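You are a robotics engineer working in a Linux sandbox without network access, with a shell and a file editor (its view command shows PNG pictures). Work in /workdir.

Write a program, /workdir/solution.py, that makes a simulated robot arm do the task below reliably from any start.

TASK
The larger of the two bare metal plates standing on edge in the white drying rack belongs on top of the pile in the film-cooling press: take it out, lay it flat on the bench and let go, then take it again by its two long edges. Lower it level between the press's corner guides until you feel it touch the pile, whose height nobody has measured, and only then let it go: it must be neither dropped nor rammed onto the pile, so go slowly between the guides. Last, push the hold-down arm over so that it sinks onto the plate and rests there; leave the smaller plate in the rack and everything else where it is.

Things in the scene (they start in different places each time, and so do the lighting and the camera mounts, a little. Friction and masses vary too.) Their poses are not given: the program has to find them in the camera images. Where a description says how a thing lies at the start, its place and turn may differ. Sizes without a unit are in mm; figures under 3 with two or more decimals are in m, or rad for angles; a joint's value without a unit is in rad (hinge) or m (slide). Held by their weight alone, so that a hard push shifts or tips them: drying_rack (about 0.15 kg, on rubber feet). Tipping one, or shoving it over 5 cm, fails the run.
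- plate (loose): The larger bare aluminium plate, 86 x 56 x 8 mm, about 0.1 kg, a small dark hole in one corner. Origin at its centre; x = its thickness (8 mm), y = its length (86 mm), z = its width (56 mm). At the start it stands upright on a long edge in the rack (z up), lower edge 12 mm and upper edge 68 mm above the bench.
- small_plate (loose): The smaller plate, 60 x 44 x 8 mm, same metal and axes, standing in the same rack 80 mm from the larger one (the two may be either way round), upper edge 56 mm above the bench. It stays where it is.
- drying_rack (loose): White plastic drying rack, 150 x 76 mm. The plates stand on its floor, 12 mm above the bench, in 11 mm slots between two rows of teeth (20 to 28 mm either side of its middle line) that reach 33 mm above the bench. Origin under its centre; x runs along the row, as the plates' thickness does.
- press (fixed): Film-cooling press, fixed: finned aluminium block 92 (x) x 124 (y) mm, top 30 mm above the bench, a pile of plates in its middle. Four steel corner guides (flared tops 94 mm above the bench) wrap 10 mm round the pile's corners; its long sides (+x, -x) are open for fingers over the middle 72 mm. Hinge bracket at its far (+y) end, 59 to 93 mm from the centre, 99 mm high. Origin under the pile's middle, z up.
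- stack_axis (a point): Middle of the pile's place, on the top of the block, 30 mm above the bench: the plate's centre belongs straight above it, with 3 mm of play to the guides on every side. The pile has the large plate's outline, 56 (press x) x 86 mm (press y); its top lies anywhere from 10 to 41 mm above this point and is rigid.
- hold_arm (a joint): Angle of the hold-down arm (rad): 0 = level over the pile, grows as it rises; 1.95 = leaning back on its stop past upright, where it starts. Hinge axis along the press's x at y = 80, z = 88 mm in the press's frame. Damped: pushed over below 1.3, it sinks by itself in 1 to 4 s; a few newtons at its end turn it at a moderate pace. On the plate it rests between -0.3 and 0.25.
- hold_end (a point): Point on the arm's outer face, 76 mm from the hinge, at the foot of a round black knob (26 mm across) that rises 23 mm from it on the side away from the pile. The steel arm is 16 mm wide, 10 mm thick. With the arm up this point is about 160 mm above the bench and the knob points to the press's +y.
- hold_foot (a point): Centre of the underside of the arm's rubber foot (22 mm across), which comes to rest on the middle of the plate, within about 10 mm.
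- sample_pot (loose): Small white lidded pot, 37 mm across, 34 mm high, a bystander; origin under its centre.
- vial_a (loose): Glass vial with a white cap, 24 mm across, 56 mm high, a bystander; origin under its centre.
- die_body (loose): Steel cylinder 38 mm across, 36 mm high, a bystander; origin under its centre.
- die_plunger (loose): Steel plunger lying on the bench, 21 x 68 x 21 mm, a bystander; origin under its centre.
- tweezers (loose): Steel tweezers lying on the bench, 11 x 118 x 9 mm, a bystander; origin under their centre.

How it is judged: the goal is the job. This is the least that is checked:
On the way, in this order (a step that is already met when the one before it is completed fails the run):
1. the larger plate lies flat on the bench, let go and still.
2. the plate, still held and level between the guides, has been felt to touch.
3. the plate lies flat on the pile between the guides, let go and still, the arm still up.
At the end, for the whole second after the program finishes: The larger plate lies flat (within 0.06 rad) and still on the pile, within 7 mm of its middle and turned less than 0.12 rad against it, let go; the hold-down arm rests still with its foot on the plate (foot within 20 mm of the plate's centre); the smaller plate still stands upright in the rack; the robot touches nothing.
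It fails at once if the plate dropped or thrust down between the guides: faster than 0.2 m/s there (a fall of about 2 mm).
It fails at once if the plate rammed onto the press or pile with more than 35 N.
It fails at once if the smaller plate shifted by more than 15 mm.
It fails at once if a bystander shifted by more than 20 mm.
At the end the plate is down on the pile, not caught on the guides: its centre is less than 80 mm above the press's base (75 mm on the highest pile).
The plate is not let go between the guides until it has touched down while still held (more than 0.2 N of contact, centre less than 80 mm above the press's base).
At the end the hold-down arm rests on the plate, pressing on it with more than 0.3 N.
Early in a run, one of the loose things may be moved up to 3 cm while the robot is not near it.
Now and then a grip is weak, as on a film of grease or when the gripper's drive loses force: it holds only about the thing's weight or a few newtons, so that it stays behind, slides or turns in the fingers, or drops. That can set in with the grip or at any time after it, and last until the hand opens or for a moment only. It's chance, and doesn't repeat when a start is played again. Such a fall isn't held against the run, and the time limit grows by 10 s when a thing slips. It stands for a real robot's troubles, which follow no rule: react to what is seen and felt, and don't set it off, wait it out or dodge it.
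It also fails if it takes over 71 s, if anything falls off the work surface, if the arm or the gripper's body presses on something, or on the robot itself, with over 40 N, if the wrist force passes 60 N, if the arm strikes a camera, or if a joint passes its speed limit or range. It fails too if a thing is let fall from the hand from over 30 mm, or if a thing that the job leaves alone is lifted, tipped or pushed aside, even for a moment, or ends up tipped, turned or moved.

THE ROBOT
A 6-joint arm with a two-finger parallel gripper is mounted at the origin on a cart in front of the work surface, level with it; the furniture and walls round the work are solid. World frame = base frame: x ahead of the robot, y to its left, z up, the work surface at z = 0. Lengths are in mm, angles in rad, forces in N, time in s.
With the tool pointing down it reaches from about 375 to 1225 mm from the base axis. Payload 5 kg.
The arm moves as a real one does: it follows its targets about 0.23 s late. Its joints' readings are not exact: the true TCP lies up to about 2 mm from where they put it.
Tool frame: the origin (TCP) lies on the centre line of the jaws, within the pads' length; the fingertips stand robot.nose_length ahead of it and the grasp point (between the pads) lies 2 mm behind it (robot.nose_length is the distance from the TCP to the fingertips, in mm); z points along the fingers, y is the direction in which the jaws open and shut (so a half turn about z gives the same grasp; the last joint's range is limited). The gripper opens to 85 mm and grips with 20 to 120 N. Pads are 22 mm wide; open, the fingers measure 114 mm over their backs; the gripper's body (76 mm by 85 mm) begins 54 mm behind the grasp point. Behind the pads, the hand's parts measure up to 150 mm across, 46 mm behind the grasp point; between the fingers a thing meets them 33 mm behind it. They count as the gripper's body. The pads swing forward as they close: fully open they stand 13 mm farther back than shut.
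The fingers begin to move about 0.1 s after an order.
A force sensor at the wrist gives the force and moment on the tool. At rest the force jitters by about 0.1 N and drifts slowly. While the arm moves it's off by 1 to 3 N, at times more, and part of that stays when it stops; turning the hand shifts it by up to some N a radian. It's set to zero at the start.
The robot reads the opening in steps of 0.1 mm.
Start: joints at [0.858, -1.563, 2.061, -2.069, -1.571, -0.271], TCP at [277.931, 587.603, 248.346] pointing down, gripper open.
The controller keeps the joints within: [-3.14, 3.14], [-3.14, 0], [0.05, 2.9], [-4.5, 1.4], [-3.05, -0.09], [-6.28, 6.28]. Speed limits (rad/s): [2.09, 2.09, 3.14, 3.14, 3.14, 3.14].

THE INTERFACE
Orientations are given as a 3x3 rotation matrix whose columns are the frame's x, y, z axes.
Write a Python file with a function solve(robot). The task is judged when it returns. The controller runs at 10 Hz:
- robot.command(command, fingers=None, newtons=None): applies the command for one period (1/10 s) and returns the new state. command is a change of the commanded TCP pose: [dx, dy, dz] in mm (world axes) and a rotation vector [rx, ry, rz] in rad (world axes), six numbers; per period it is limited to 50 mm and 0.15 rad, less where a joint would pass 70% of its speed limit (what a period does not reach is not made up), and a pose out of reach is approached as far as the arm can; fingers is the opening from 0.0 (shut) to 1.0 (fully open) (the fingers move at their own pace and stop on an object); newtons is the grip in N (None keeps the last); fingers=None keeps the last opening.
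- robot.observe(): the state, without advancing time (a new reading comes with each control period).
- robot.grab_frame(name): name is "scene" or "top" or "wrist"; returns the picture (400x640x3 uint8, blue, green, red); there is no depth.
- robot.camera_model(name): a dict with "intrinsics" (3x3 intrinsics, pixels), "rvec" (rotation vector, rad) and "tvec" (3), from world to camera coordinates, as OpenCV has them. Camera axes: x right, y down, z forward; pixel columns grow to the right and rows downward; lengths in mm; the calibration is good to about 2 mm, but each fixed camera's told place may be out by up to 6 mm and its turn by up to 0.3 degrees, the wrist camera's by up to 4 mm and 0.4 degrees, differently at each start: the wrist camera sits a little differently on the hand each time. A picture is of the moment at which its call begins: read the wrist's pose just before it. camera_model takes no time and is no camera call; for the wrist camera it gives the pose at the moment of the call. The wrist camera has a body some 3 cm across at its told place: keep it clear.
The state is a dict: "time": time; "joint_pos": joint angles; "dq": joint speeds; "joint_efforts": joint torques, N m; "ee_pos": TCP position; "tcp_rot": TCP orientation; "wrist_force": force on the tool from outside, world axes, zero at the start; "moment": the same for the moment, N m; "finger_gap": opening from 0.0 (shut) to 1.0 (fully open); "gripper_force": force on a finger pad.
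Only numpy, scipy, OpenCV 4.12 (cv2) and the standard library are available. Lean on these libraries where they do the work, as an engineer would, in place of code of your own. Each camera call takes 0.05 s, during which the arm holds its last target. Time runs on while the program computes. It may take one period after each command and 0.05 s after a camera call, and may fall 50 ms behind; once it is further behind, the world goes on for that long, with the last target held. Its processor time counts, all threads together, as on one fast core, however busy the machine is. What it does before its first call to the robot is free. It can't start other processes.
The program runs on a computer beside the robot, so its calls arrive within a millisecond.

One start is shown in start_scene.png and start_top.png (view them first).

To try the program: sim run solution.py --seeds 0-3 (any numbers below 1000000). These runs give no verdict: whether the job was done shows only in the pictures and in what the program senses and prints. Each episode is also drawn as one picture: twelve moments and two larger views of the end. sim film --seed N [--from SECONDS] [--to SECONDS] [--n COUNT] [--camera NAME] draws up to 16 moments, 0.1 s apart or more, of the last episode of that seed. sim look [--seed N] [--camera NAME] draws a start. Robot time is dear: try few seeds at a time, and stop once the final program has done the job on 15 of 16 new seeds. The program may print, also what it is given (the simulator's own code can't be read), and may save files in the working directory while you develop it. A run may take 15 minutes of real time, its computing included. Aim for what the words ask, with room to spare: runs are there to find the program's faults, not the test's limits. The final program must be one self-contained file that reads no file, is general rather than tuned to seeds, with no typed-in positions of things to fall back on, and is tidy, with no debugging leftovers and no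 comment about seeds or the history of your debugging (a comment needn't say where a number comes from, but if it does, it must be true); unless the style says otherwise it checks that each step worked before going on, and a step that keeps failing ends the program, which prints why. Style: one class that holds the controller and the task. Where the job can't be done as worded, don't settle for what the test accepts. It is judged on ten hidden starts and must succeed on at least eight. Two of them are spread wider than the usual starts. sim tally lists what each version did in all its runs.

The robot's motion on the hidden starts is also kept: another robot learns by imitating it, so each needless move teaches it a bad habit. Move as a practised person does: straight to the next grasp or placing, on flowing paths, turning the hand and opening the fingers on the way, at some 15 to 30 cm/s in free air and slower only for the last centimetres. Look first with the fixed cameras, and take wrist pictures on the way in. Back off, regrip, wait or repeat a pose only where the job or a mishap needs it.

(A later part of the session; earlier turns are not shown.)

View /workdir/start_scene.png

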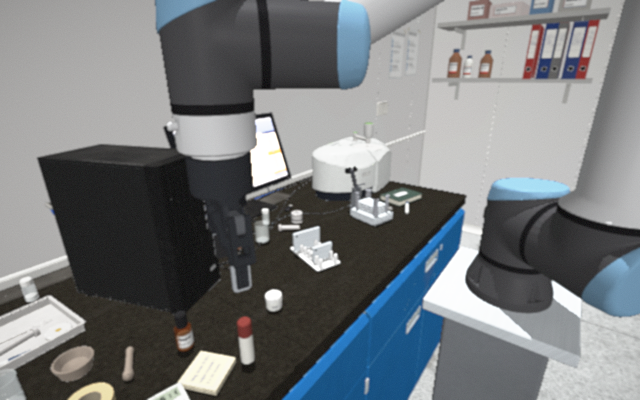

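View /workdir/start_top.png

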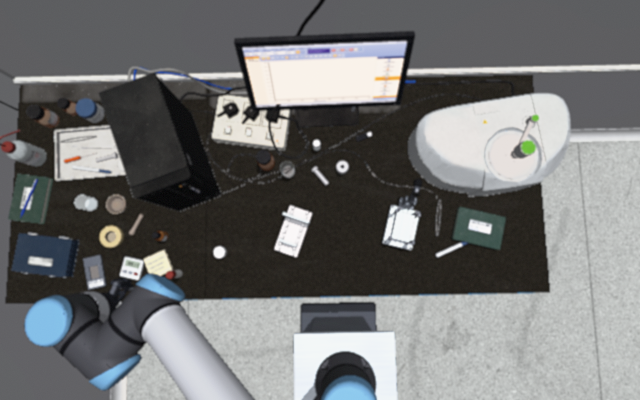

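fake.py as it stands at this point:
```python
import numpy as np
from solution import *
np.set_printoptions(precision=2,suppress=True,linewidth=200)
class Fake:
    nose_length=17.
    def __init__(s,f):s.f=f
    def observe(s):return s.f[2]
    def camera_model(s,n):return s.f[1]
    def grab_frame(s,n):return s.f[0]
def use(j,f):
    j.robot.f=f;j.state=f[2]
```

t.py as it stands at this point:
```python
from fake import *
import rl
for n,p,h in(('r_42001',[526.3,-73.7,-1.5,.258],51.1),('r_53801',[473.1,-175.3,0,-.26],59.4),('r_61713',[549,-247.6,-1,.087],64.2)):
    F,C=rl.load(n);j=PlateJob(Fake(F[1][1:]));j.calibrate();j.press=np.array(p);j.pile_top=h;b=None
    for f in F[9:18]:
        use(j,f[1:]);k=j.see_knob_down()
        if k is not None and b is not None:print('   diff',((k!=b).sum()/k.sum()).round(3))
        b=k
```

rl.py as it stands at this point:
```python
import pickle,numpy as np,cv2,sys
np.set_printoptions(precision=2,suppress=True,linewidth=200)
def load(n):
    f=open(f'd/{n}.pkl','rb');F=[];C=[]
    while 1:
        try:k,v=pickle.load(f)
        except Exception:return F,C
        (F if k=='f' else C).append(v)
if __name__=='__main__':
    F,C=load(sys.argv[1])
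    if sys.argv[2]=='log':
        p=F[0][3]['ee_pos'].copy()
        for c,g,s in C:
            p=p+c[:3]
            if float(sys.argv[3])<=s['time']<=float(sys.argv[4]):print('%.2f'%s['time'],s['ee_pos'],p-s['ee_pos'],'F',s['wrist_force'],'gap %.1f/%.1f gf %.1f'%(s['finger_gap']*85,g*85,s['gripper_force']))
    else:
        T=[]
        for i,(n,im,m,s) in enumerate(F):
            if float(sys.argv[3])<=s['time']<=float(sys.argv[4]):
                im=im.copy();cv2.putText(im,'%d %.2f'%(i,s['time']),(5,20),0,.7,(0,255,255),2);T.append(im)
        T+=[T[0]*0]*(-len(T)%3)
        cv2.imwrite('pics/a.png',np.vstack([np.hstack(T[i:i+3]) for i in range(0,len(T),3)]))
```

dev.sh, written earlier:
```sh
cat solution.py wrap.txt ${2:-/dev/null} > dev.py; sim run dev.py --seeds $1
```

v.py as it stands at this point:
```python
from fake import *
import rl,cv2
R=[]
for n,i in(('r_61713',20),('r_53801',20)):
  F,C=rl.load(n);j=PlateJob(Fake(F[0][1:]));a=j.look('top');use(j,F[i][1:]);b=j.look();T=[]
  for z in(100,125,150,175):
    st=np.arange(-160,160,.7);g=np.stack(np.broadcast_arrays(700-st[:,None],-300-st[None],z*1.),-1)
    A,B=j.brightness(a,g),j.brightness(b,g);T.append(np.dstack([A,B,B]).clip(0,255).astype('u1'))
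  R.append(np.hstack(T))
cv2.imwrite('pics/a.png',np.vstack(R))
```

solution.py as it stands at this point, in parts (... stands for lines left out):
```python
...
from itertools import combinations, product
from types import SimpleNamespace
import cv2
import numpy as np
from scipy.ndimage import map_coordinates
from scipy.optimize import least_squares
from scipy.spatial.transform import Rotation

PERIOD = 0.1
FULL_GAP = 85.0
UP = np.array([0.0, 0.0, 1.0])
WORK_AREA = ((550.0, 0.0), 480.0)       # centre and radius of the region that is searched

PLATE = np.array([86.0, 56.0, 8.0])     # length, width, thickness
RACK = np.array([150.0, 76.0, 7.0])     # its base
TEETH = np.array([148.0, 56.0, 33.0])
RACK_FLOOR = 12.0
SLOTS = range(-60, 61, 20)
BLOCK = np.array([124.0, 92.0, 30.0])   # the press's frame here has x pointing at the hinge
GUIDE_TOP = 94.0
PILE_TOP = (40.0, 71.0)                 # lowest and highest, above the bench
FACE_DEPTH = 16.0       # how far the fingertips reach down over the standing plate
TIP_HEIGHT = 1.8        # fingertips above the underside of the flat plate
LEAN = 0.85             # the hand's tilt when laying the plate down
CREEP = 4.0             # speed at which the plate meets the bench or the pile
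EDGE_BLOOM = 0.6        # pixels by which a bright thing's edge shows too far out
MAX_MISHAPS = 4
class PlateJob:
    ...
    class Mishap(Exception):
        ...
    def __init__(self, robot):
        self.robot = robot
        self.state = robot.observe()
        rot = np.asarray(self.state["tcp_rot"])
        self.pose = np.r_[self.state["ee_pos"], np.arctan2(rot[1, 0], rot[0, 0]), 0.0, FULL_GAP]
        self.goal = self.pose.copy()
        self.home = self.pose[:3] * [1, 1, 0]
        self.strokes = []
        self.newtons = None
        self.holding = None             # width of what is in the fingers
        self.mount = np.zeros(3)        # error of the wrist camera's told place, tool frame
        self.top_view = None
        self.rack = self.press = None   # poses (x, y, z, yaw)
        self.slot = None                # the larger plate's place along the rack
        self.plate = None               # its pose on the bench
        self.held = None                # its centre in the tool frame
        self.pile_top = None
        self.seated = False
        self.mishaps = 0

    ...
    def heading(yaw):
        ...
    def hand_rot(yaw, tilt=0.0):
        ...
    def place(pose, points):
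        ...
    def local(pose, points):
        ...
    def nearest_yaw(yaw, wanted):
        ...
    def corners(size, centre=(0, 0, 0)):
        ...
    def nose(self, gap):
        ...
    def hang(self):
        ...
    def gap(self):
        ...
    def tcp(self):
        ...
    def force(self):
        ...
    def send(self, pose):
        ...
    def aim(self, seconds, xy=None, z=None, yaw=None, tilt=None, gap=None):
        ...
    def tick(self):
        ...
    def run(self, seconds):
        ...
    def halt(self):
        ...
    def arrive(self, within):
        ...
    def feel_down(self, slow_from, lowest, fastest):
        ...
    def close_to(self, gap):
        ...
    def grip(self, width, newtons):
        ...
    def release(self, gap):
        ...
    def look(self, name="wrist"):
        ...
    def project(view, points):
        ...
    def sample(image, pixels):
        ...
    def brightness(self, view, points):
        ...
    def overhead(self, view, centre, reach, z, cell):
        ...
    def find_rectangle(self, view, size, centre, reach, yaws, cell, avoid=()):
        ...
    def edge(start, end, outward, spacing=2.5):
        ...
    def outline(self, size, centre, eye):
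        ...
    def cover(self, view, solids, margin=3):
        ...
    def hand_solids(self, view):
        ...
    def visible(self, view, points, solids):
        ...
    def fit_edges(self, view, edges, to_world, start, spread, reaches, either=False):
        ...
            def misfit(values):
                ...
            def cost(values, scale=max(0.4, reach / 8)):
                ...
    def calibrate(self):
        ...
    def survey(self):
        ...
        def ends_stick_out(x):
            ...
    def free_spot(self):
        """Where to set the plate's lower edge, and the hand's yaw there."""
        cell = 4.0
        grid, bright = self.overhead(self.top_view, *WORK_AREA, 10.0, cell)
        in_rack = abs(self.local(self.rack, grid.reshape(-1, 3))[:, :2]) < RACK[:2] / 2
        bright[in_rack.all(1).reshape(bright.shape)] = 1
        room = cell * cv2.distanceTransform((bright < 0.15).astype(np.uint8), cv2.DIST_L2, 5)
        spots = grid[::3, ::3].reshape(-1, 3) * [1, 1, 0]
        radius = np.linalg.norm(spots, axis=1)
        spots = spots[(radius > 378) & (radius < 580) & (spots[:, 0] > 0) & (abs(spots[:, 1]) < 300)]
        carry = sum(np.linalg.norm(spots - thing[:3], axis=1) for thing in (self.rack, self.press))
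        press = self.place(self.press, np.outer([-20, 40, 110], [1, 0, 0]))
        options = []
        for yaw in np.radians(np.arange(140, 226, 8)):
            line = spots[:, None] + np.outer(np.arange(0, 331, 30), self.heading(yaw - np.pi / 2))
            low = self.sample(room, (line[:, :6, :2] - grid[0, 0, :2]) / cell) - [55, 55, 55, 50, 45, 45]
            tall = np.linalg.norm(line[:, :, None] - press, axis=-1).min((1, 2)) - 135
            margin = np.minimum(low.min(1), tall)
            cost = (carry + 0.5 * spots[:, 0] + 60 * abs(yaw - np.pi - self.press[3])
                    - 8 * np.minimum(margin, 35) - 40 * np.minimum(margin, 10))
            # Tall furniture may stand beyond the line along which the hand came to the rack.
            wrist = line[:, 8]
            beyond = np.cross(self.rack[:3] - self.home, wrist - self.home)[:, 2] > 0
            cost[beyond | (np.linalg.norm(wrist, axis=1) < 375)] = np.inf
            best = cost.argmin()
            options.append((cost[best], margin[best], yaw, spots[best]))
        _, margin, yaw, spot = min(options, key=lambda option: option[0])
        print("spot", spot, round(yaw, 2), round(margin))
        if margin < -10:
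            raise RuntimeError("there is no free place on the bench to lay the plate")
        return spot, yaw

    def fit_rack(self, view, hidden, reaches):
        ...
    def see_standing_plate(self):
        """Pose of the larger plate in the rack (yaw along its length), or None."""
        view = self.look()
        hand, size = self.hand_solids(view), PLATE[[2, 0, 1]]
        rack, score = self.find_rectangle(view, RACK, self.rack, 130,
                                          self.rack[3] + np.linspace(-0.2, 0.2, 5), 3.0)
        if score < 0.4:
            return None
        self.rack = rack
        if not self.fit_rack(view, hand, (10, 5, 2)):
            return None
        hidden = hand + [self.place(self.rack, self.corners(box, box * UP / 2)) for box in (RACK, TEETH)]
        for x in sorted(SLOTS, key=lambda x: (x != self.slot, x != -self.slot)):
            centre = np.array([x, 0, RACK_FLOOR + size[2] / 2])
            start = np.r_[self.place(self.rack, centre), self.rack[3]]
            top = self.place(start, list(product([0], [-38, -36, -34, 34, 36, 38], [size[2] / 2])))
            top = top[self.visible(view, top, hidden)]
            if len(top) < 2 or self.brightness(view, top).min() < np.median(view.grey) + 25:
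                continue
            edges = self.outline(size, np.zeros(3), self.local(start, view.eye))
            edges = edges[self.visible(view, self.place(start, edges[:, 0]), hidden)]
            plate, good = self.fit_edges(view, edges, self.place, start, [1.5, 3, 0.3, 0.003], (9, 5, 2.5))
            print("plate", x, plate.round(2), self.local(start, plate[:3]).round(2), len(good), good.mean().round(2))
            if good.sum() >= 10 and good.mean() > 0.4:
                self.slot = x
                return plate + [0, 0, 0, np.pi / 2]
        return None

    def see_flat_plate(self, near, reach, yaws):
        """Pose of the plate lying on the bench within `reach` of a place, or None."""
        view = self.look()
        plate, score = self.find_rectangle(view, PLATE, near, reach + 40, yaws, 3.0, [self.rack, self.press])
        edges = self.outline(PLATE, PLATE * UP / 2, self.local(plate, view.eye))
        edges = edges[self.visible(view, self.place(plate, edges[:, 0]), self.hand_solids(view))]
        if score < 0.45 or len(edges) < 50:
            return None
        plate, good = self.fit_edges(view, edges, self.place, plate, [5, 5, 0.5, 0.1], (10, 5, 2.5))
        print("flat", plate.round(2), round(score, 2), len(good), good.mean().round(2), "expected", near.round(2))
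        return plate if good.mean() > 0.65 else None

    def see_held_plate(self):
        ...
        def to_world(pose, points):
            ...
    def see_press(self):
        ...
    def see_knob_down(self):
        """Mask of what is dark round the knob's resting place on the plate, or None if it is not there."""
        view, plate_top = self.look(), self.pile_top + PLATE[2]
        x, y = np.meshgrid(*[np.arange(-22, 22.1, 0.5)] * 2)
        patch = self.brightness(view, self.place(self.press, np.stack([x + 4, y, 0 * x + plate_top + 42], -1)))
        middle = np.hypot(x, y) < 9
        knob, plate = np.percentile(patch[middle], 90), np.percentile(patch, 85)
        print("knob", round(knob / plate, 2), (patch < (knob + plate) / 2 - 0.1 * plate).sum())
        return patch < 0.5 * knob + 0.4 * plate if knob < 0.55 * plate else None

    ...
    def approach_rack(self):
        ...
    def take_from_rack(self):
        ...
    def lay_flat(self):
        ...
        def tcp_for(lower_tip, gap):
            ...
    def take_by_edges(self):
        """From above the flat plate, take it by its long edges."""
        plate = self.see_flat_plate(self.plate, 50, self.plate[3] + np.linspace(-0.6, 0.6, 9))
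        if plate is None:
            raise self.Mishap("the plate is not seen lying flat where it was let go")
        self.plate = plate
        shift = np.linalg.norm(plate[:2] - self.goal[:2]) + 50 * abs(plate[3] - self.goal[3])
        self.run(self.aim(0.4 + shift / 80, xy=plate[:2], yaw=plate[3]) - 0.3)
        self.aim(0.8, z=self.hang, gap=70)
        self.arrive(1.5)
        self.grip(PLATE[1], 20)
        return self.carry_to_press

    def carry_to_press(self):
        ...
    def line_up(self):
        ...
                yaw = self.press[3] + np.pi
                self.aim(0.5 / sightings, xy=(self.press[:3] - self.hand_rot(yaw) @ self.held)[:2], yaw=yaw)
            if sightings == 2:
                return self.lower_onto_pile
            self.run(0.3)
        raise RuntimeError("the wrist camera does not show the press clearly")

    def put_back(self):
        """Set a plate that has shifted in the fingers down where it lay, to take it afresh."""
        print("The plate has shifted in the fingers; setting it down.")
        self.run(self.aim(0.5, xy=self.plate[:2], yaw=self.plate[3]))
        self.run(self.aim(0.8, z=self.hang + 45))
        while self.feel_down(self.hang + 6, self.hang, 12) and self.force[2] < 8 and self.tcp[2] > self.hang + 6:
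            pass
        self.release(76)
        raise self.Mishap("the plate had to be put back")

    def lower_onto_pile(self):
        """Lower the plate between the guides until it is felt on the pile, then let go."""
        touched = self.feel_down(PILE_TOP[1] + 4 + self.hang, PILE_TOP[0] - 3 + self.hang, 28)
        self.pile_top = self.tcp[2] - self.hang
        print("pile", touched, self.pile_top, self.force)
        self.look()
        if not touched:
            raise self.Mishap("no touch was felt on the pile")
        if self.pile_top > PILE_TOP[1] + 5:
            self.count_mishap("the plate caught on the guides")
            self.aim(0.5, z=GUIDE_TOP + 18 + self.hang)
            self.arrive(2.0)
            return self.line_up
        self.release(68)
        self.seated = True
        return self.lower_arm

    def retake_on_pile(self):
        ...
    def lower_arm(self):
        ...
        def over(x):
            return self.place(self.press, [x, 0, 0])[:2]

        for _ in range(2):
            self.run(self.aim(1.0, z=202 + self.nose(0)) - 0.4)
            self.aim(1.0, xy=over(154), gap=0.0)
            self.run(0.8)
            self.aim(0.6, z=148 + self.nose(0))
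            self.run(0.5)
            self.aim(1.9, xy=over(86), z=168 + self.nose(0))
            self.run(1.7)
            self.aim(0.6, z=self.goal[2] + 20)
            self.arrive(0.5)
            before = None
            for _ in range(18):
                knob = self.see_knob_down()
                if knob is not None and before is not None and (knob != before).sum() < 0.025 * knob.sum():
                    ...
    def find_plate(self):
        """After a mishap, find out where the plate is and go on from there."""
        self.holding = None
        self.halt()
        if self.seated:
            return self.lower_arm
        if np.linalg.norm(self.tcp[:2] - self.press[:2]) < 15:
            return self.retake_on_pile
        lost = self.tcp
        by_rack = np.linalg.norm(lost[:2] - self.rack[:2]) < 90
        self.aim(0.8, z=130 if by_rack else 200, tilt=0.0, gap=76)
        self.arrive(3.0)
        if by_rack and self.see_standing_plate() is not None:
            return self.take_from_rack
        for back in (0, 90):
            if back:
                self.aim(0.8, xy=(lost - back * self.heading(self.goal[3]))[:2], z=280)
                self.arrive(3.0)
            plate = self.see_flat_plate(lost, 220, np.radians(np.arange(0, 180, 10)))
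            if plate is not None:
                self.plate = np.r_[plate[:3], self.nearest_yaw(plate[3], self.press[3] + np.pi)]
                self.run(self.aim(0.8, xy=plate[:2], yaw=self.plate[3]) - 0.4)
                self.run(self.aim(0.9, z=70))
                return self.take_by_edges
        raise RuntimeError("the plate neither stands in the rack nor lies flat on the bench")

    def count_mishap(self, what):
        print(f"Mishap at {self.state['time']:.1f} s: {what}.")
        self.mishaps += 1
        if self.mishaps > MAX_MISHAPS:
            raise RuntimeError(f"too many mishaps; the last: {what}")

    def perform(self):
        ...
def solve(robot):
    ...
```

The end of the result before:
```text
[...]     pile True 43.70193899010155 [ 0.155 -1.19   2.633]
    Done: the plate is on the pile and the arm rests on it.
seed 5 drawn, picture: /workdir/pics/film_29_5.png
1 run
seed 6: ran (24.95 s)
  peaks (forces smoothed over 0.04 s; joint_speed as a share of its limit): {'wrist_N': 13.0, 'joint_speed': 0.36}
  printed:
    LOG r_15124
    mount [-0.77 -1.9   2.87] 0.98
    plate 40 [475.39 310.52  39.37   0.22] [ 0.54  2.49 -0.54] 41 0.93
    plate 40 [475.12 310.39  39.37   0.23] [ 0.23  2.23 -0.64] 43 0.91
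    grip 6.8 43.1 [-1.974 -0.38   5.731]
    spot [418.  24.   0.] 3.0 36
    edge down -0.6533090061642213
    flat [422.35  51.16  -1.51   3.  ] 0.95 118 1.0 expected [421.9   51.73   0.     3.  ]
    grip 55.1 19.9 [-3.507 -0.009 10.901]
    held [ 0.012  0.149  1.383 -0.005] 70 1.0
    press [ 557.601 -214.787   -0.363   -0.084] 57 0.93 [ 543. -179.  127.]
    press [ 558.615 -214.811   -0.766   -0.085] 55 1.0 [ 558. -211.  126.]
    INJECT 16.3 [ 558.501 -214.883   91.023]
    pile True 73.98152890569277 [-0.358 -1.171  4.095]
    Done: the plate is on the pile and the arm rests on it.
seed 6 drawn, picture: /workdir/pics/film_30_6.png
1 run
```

```bash
cd /workdir; python3 - <<'E'
s=open('solution.py').read()
def cut(a,b,new):
    global s
    i=s.index(a);j=s.index(b,i) if b else len(s);s=s[:i]+new+s[j:]
s=s.replace("if knob < 0.55 * plate","if knob < 0.6 * plate").replace("< 0.025 * knob.sum()","< 0.05 * knob.sum()")
s=s.replace("self.aim(0.8, z=self.hang, gap=70)","self.aim(0.8, z=self.hang, gap=67)")
s=s.replace("cost[beyond | (np.linalg.norm(wrist, axis=1) < 375)] = np.inf","cost[beyond | (np.linalg.norm(line[:, [0, 1, 8]], axis=-1).min(1) < MIN_REACH)] = np.inf")
s=s.replace("(radius > 378) & (radius < 580)","(radius > MIN_REACH) & (radius < 580)").replace("FULL_GAP = 85.0\n","FULL_GAP = 85.0\nMIN_REACH = 375.0\n")
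cut("    def put_back","    def lower_onto_pile",'''    def put_back(self):
        """Set a plate that has shifted in the fingers down where it lay, to take it afresh."""
        self.count_mishap("the plate does not sit level in the fingers")
        self.run(self.aim(0.8, z=self.hang + 45))
        while self.feel_down(self.hang + 6, self.hang, 12):
            if self.force[2] > 6 or self.tcp[2] < self.hang + 6:
                break
        self.release(76)
        self.run(self.aim(0.6, z=70))
        return self.take_by_edges

''')
cut("        if np.linalg.norm(self.tcp[:2] - self.press[:2]) < 15","    def count_mishap",'''        lost = self.tcp
        to_rack, to_press = (np.linalg.norm(lost[:2] - thing[:2]) for thing in (self.rack, self.press))
        if to_press < 15:
            return self.retake_on_pile
        for height in (130, 280):
            self.aim(0.8, z=height, tilt=0.0, gap=76)
            self.arrive(3.0)
            if to_rack < 110 and self.see_standing_plate() is not None:
                self.run(self.aim(PERIOD, z=130))
                return self.take_from_rack
            plate = self.see_flat_plate(lost, 250, np.radians(np.arange(0, 180, 10)))
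            if plate is not None:
                self.plate = np.r_[plate[:3], self.nearest_yaw(plate[3], self.press[3] + np.pi)]
                self.run(self.aim(0.6, xy=plate[:2], yaw=self.plate[3]) - 0.3)
                self.run(self.aim(0.8, z=70))
                return self.take_by_edges
        if to_press < 60:
            return self.retake_on_pile
        raise RuntimeError("the plate neither stands in the rack nor lies flat on the bench")

''')
open('solution.py','w').write(s)
E
t(){ (cat inj.txt; echo "_WHEN=lambda g,z,t,s: $2") > i.txt; bash dev.sh $1 i.txt | grep -v -e '^    knob' -e '^    rack' ; }
t 3 "g>50 and t>3 and z<80"; t 8 "g<10 and t>0.65"; t 9 "g<10 and t>1.15"
for s in $(seq 200 279); do sim look --seed $s --camera top; done > looks2.txt
cat > t.py <<'E'
from fake import *
import pickle,io,contextlib
o=pickle.load(open('d/s_4.pkl','rb'));T=[];M=[]
for l in open('looks2.txt'):
    im=cv2.imread(l.split()[-1]);j=PlateJob(Fake((im,o['top'][1],o['s'])))
    b=io.StringIO()
    with contextlib.redirect_stdout(b):
        j.survey();v=j.top_view
        try:sp,yaw=j.free_spot()
        except RuntimeError:print('NOSPOT')
    L=b.getvalue().split('\n');M.append((float(L[0].split(']')[1].split()[0]),float(L[0].split()[-1]),float(L[2].split()[-1]),*j.rack[[0,1,3]],*j.press[[0,1,3]]))
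    P=lambda p:tuple(j.project(v,p).round().astype(int))
    cv2.line(im,P(sp),P(sp+j.heading(yaw-np.pi/2)*150),(0,255,0),2)
    cv2.circle(im,P(j.place(j.rack,[j.slot,0,40])),3,(0,0,255),-1);cv2.line(im,P(j.press[:3]),P(j.place(j.press,[90,0,0])),(255,0,0),2)
    T.append(im[140:300,200:470])
M=np.array(M);print(M.min(0),M.max(0),np.sort(M[:,2])[:12])
cv2.imwrite('pics/a.png',np.vstack([np.hstack(T[i:i+8]) for i in range(0,80,8)]))
E
python3 t.py
```

View /workdir/pics/a.png

```text
seed 3: ran (38.4 s, 0.05 s of it while the program computed)
  peaks (forces smoothed over 0.04 s; joint_speed as a share of its limit): {'wrist_N': 15.66, 'joint_speed': 0.37}
  printed:
    LOG r_43828
    mount [-1.09 -0.83  1.98] 0.91
    plate 40 [611.88 267.9   38.84  -0.24] [ 0.75  1.52 -0.88] 45 0.82
    plate 40 [611.54 268.18  39.01  -0.24] [ 0.26  1.64 -0.87] 45 1.0
    grip 6.8 43.1 [-1.825 -0.193  5.034]
    spot [430.  36.   0.] 3.14 41
    edge down -0.9223777279553786
    flat [430.9   63.76  -2.16   3.14] 0.98 118 1.0 expected [430.    64.     0.     3.14]
    grip 55.1 19.5 [-3.577  0.515 11.397]
    held [0.446 0.068 1.506 0.001] 70 0.99
    press [ 526.392 -121.666    0.301    0.042] 61 0.93 [508. -88. 127.]
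    press [ 527.325 -121.479   -0.652    0.041] 54 1.0 [ 523. -120.  126.]
    INJECT 19.75 [ 527.721 -121.499   79.933]
    Mishap at 20.2 s: the plate slipped out of the fingers.
    grip 55.1 21.1 [-1.404  0.561  5.613]
    pile True 45.914428150108975 [ 0.342 -0.571  1.536]
    Done: the plate is on the pile and the arm rests on it.
seed 3 drawn, picture: /workdir/pics/film_31_3.png
1 run
seed 8: ran (8.85 s, 0.05 s of it while the program computed)
  peaks (forces smoothed over 0.04 s; joint_speed as a share of its limit): {'wrist_N': 4.88, 'joint_speed': 0.32}
  printed:
    LOG r_41011
    mount [0.3  0.88 0.22] 0.98
    plate 40 [537.14 225.11  39.58   0.19] [ 0.36  2.31 -0.39] 41 0.9
    plate 40 [536.43 225.4   39.72   0.2 ] [-0.01  2.27 -0.35] 43 0.98
    grip 6.8 43.1 [-0.522 -0.198  4.886]
    spot [382.  36.   0.] 3.42 30
    INJECT 4.85 [536.661 225.331 108.936]
    Mishap at 5.3 s: the plate slipped out of the fingers.
    Stopped: the plate neither stands in the rack nor lies flat on the bench.
seed 8 drawn, picture: /workdir/pics/film_32_8.png
1 run
seed 9: ran (9.3 s)
  peaks (forces smoothed over 0.04 s; joint_speed as a share of its limit): {'wrist_N': 4.6, 'joint_speed': 0.31}
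  printed:
    LOG r_49032
    mount [-0.76 -2.14  1.21] 0.98
    plate 40 [615.56 270.06  39.15  -0.22] [ 0.61  3.73 -0.51] 41 0.59
    plate 40 [614.86 270.    39.15  -0.21] [ 0.22  3.47 -0.61] 44 0.64
    grip 6.8 43.1 [-1.189 -0.499  4.044]
    spot [442.  36.   0.] 3.28 40
    INJECT 5.3 [602.337 256.215 138.055]
    Mishap at 5.8 s: the plate slipped out of the fingers.
    flat [600.23 136.28  -1.     1.44] 0.49 118 0.19 expected [562.84 213.21 138.56]
    Stopped: the plate neither stands in the rack nor lies flat on the bench.
seed 9 drawn, picture: /workdir/pics/film_33_9.png
1 run
[   0.68    0.62    4.    430.4    82.26   -0.76  365.   -295.     -0.39] [  0.85   0.84  61.   613.3  344.56   0.64 625.   -35.     0.26] [ 4. 13. 13. 17. 18. 20. 20. 24. 28. 28. 28. 29.]
```

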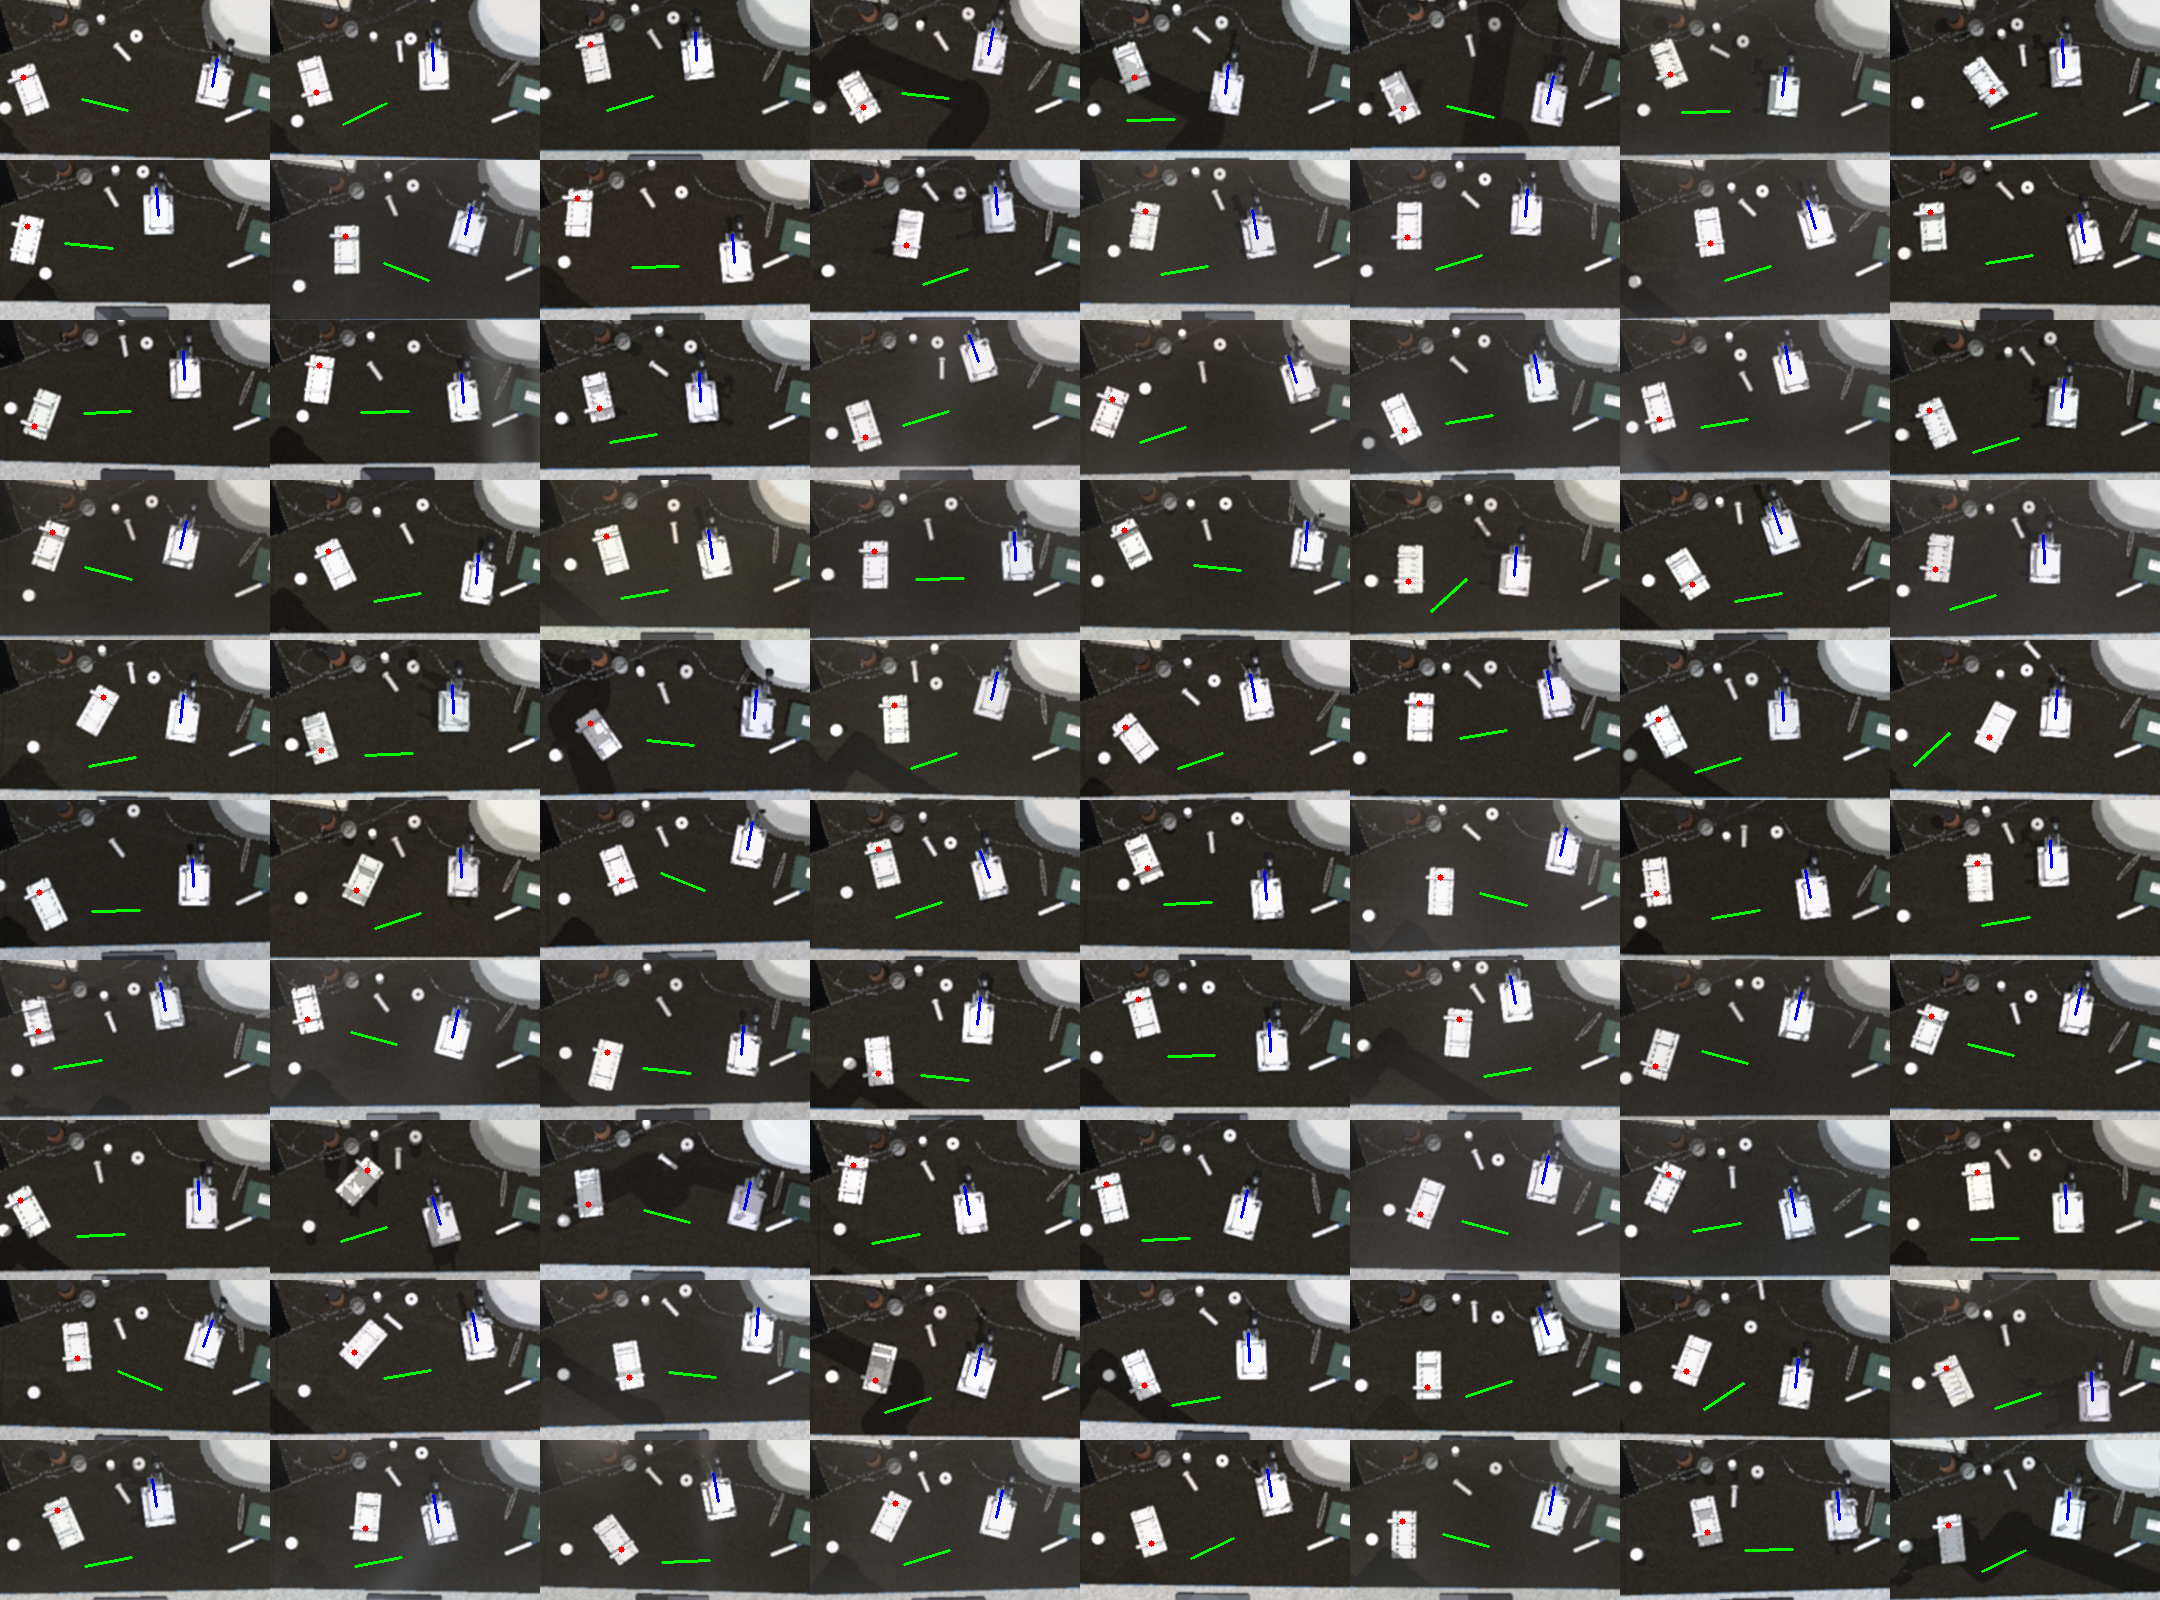

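```bash
cd /workdir; rm pics/look_*; cat > v.py <<'E'
import rl,cv2,numpy as np
T=[]
for n in('r_41011','r_49032'):
    F,C=rl.load(n);print(len(F));T.append(np.hstack([cv2.resize(F[i][1][60:360,130:580],None,fx=2,fy=2,interpolation=2) for i in(4,6)]))
cv2.imwrite('pics/a.png',np.vstack(T))
E
python3 v.py
```

View /workdir/pics/a.png

```text
8
8
```

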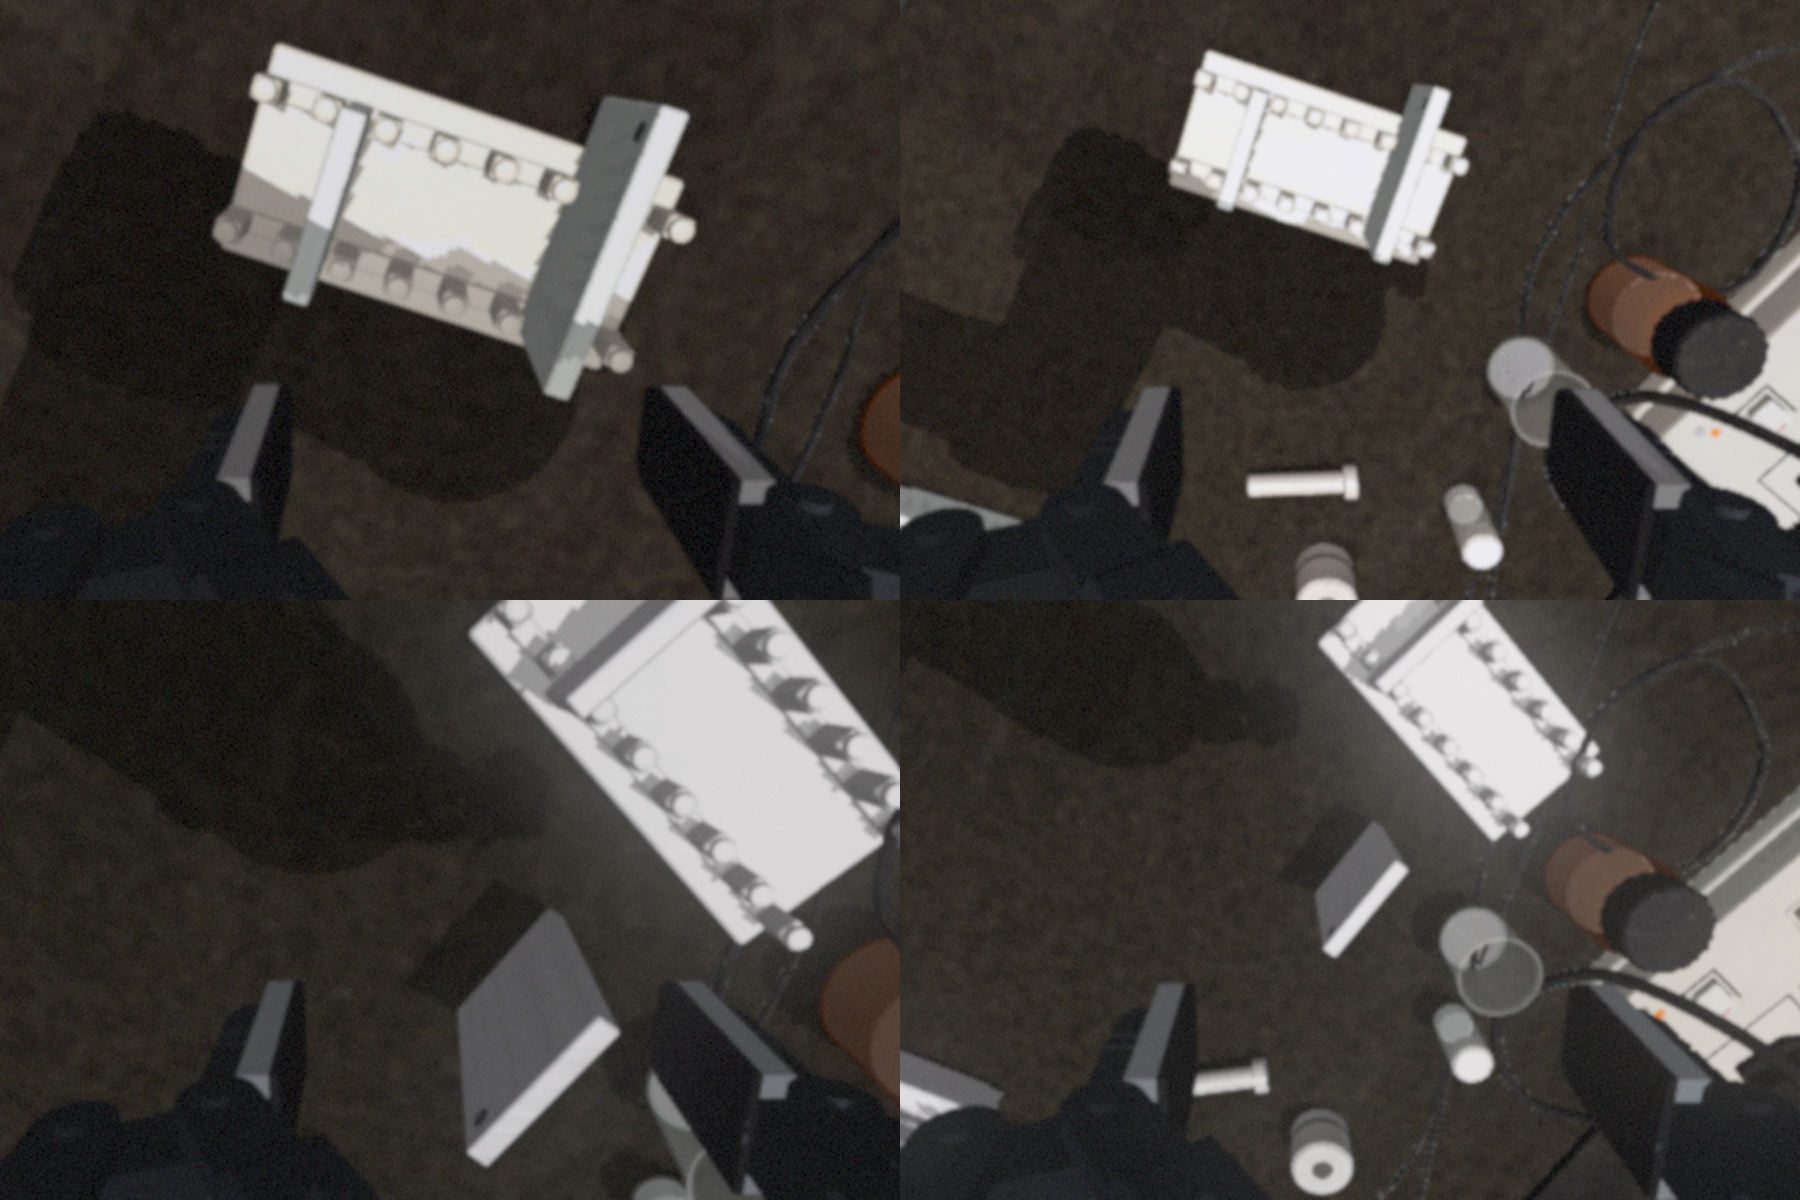

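```bash
cd /workdir; python3 - <<'E'
s=open('solution.py').read()
def cut(a,b,new):
    global s
    i=s.index(a);j=s.index(b,i) if b else len(s);s=s[:i]+new+s[j:]
cut("        for x in sorted(SLOTS","    def see_flat_plate",'''        slots = sorted(SLOTS, key=lambda x: (x != self.slot, x != -self.slot))
        if self.small_slot is None:
            places = product(slots, [0])
        else:   # it has been handled, so it may have fallen back anywhere along a free slot
            places = product([x for x in slots if x != self.small_slot], [0, 7, -7, 14, -14, 21, -21])
        best, best_share = None, 0.4
        for x, y in places:
            start = np.r_[self.place(self.rack, [x, y, RACK_FLOOR + size[2] / 2]), self.rack[3]]
            ends = self.place(start, list(product([0], [-38, -36, -34, 34, 36, 38], [size[2] / 2])))
            ends = ends[self.visible(view, ends, hidden)]
            if len(ends) < 2 or self.brightness(view, ends).min() < bench + 25:
                continue
            edges = self.outline(size, np.zeros(3), self.local(start, view.eye))
            edges = edges[self.visible(view, self.place(start, edges[:, 0]), hidden)]
            plate, good = self.fit_edges(view, edges, self.place, start, [1.5, 3, 0.3, 0.003], (9, 5, 2.5))
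            print("plate", x, y, plate.round(2), self.local(start, plate[:3]).round(2), len(good), good.mean().round(2))
            if good.sum() >= 10 and good.mean() > best_share:
                best, best_share, self.slot = plate + [0, 0, 0, np.pi / 2], good.mean(), x
            if best_share > 0.75:
                break
        return best

''')
s=s.replace("hand, size = self.hand_solids(view), PLATE[[2, 0, 1]]","hand, size, bench = self.hand_solids(view), PLATE[[2, 0, 1]], np.percentile(view.grey, 40)")
s=s.replace("        self.plate = None               # its pose on the bench\n","        self.small_slot = None          # the smaller one's, once the larger has been seen close up\n        self.plate = None               # the larger plate's pose on the bench\n")
s=s.replace('''        self.arrive(3.0)
        self.grip(PLATE[2], 40)''','''        if self.small_slot is None:
            self.small_slot = self.slot - 80 * np.sign(self.slot)
        self.arrive(3.0)
        self.grip(PLATE[2], 40)''')
open('solution.py','w').write(s)
E
cat > t.py <<'E'
from fake import *
import rl,time,glob,os
F,C=rl.load('r_41011');j=PlateJob(Fake(F[0][1:]));j.survey();use(j,F[1][1:]);j.calibrate()
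use(j,F[3][1:]);j.see_standing_plate();j.small_slot=-40
for i in(4,6):use(j,F[i][1:]);t=time.time();print('=>',j.see_standing_plate(),time.time()-t)
for f in sorted(glob.glob('d/r_*')):
    F,C=rl.load(os.path.basename(f)[:-4]);j=PlateJob(Fake(F[0][1:]));j.survey();use(j,F[1][1:]);j.calibrate();s=j.slot
    for w in(s,-s,0):
        j.slot=w;use(j,F[2][1:]);t=time.time();p=j.see_standing_plate();print('=>',f,w,s,j.slot,p,round(time.time()-t,3))
E
OMP_NUM_THREADS=1 python3 t.py | grep -v -e ^rack -e ^mount
```

```text
plate 40 0 [536.43 225.4   39.72   0.2 ] [-0.01  2.27 -0.34] 43 0.98
plate 40 14 [535.61 236.78  39.36   0.2 ] [ 0.76 -0.56 -0.66] 53 0.89
=> [535.61 236.78  39.36   1.77] 0.02224874496459961
plate 40 7 [535.68 236.96  39.86   0.19] [ 0.33  6.13 -0.15] 46 0.8
=> [535.68 236.96  39.86   1.76] 0.021803617477416992
plate 40 0 [475.39 310.52  39.37   0.22] [ 0.54  2.49 -0.54] 41 0.93
=> d/r_15124.pkl 40 40 40 [475.39 310.52  39.37   1.79] 0.021
plate 40 0 [475.39 310.52  39.37   0.22] [ 0.54  2.49 -0.54] 41 0.93
=> d/r_15124.pkl -40 40 40 [475.39 310.52  39.37   1.79] 0.022
plate 40 0 [475.39 310.52  39.37   0.22] [ 0.54  2.49 -0.54] 41 0.93
=> d/r_15124.pkl 0 40 40 [475.39 310.52  39.37   1.79] 0.025
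plate 40 0 [537.14 225.11  39.58   0.19] [ 0.36  2.31 -0.39] 41 0.9
=> d/r_41011.pkl 40 40 40 [537.14 225.11  39.58   1.77] 0.023
plate 40 0 [537.14 225.11  39.58   0.19] [ 0.36  2.31 -0.39] 41 0.9
=> d/r_41011.pkl -40 40 40 [537.14 225.11  39.58   1.77] 0.023
plate 40 0 [537.14 225.11  39.58   0.19] [ 0.36  2.31 -0.39] 41 0.9
=> d/r_41011.pkl 0 40 40 [537.14 225.11  39.58   1.77] 0.022
plate -40 0 [515.22 192.08  39.04  -0.82] [ 0.25  1.21 -0.46] 42 0.71
=> d/r_42001.pkl -40 -40 -40 [515.22 192.08  39.04   0.75] 0.025
plate -40 0 [515.22 192.08  39.04  -0.82] [ 0.25  1.21 -0.46] 42 0.71
=> d/r_42001.pkl 40 -40 -40 [515.22 192.08  39.04   0.75] 0.025
plate -40 0 [515.22 192.08  39.04  -0.82] [ 0.25  1.21 -0.46] 42 0.71
=> d/r_42001.pkl 0 -40 -40 [515.22 192.08  39.04   0.75] 0.024
plate 40 0 [611.88 267.9   38.84  -0.24] [ 0.75  1.52 -0.88] 45 0.82
=> d/r_43828.pkl 40 40 40 [611.88 267.9   38.84   1.33] 0.022
plate 40 0 [611.88 267.91  38.84  -0.24] [ 0.75  1.52 -0.88] 45 0.82
=> d/r_43828.pkl -40 40 40 [611.88 267.91  38.84   1.33] 0.024
plate 40 0 [611.88 267.91  38.84  -0.24] [ 0.75  1.52 -0.88] 45 0.82
=> d/r_43828.pkl 0 40 40 [611.88 267.91  38.84   1.33] 0.026
plate 40 0 [496.15  97.53  39.24   0.5 ] [ 0.4   2.72 -0.51] 43 0.74
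=> d/r_44736.pkl 40 40 40 [496.15  97.53  39.24   2.07] 0.025
plate 40 0 [496.15  97.53  39.24   0.5 ] [ 0.4   2.72 -0.51] 43 0.74
=> d/r_44736.pkl -40 40 40 [496.15  97.53  39.24   2.07] 0.026
plate 40 0 [496.15  97.53  39.24   0.5 ] [ 0.4   2.72 -0.51] 43 0.74
=> d/r_44736.pkl 0 40 40 [496.15  97.53  39.24   2.07] 0.024
plate -40 0 [477.47 134.51  39.27  -0.32] [ 0.01  1.19 -0.33] 41 0.66
=> d/r_45476.pkl -40 -40 -40 [477.47 134.51  39.27   1.25] 0.027
plate -40 0 [477.47 134.51  39.27  -0.32] [ 0.01  1.19 -0.33] 41 0.66
=> d/r_45476.pkl 40 -40 -40 [477.47 134.51  39.27   1.25] 0.021
plate -40 0 [477.47 134.51  39.27  -0.32] [ 0.01  1.19 -0.33] 41 0.66
=> d/r_45476.pkl 0 -40 -40 [477.47 134.51  39.27   1.25] 0.028
plate -40 0 [478.13 119.07  38.97  -0.85] [ 0.35  2.1  -0.69] 43 1.0
=> d/r_47648.pkl -40 -40 -40 [478.13 119.07  38.97   0.72] 0.022
plate -40 0 [478.13 119.07  38.97  -0.85] [ 0.36  2.09 -0.69] 43 1.0
=> d/r_47648.pkl 40 -40 -40 [478.13 119.07  38.97   0.72] 0.023
plate -40 0 [478.13 119.07  38.97  -0.85] [ 0.36  2.09 -0.69] 43 1.0
=> d/r_47648.pkl 0 -40 -40 [478.13 119.07  38.97   0.72] 0.022
plate 40 0 [531.88 273.32  39.33   0.24] [ 0.37  2.18 -0.51] 41 0.98
=> d/r_48405.pkl 40 40 40 [531.88 273.32  39.33   1.81] 0.022
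plate 40 0 [531.88 273.32  39.33   0.24] [ 0.37  2.18 -0.51] 41 0.98
=> d/r_48405.pkl -40 40 40 [531.88 273.32  39.33   1.81] 0.022
plate 40 0 [531.88 273.32  39.33   0.24] [ 0.37  2.18 -0.51] 41 0.98
=> d/r_48405.pkl 0 40 40 [531.88 273.32  39.33   1.81] 0.023
plate 40 0 [615.56 270.06  39.15  -0.22] [ 0.61  3.73 -0.51] 41 0.59
=> d/r_49032.pkl 40 40 40 [615.56 270.06  39.15   1.35] 0.022
plate 40 0 [615.57 270.06  39.15  -0.22] [ 0.61  3.73 -0.51] 41 0.59
=> d/r_49032.pkl -40 40 40 [615.57 270.06  39.15   1.35] 0.023
plate 40 0 [615.57 270.06  39.15  -0.22] [ 0.61  3.73 -0.51] 41 0.59
=> d/r_49032.pkl 0 40 40 [615.57 270.06  39.15   1.35] 0.023
plate 40 0 [574.48 260.57  39.74   0.12] [ 0.09 -0.12 -0.32] 42 0.86
=> d/r_53801.pkl 40 40 40 [574.48 260.57  39.74   1.69] 0.02
plate 40 0 [574.48 260.57  39.74   0.12] [ 0.09 -0.13 -0.32] 42 0.86
=> d/r_53801.pkl -40 40 40 [574.48 260.57  39.74   1.69] 0.022
plate 40 0 [574.48 260.57  39.74   0.12] [ 0.09 -0.13 -0.32] 42 0.86
=> d/r_53801.pkl 0 40 40 [574.48 260.57  39.74   1.69] 0.022
plate 40 0 [490.25 267.61  39.05  -0.07] [ 0.73 -0.09 -0.73] 45 0.76
=> d/r_61713.pkl 40 40 40 [490.25 267.61  39.05   1.5 ] 0.024
plate 40 0 [490.26 267.61  39.05  -0.07] [ 0.73 -0.09 -0.73] 45 0.76
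=> d/r_61713.pkl -40 40 40 [490.26 267.61  39.05   1.5 ] 0.025
plate 40 0 [490.26 267.61  39.05  -0.07] [ 0.73 -0.09 -0.73] 45 0.76
=> d/r_61713.pkl 0 40 40 [490.26 267.61  39.05   1.5 ] 0.025
```

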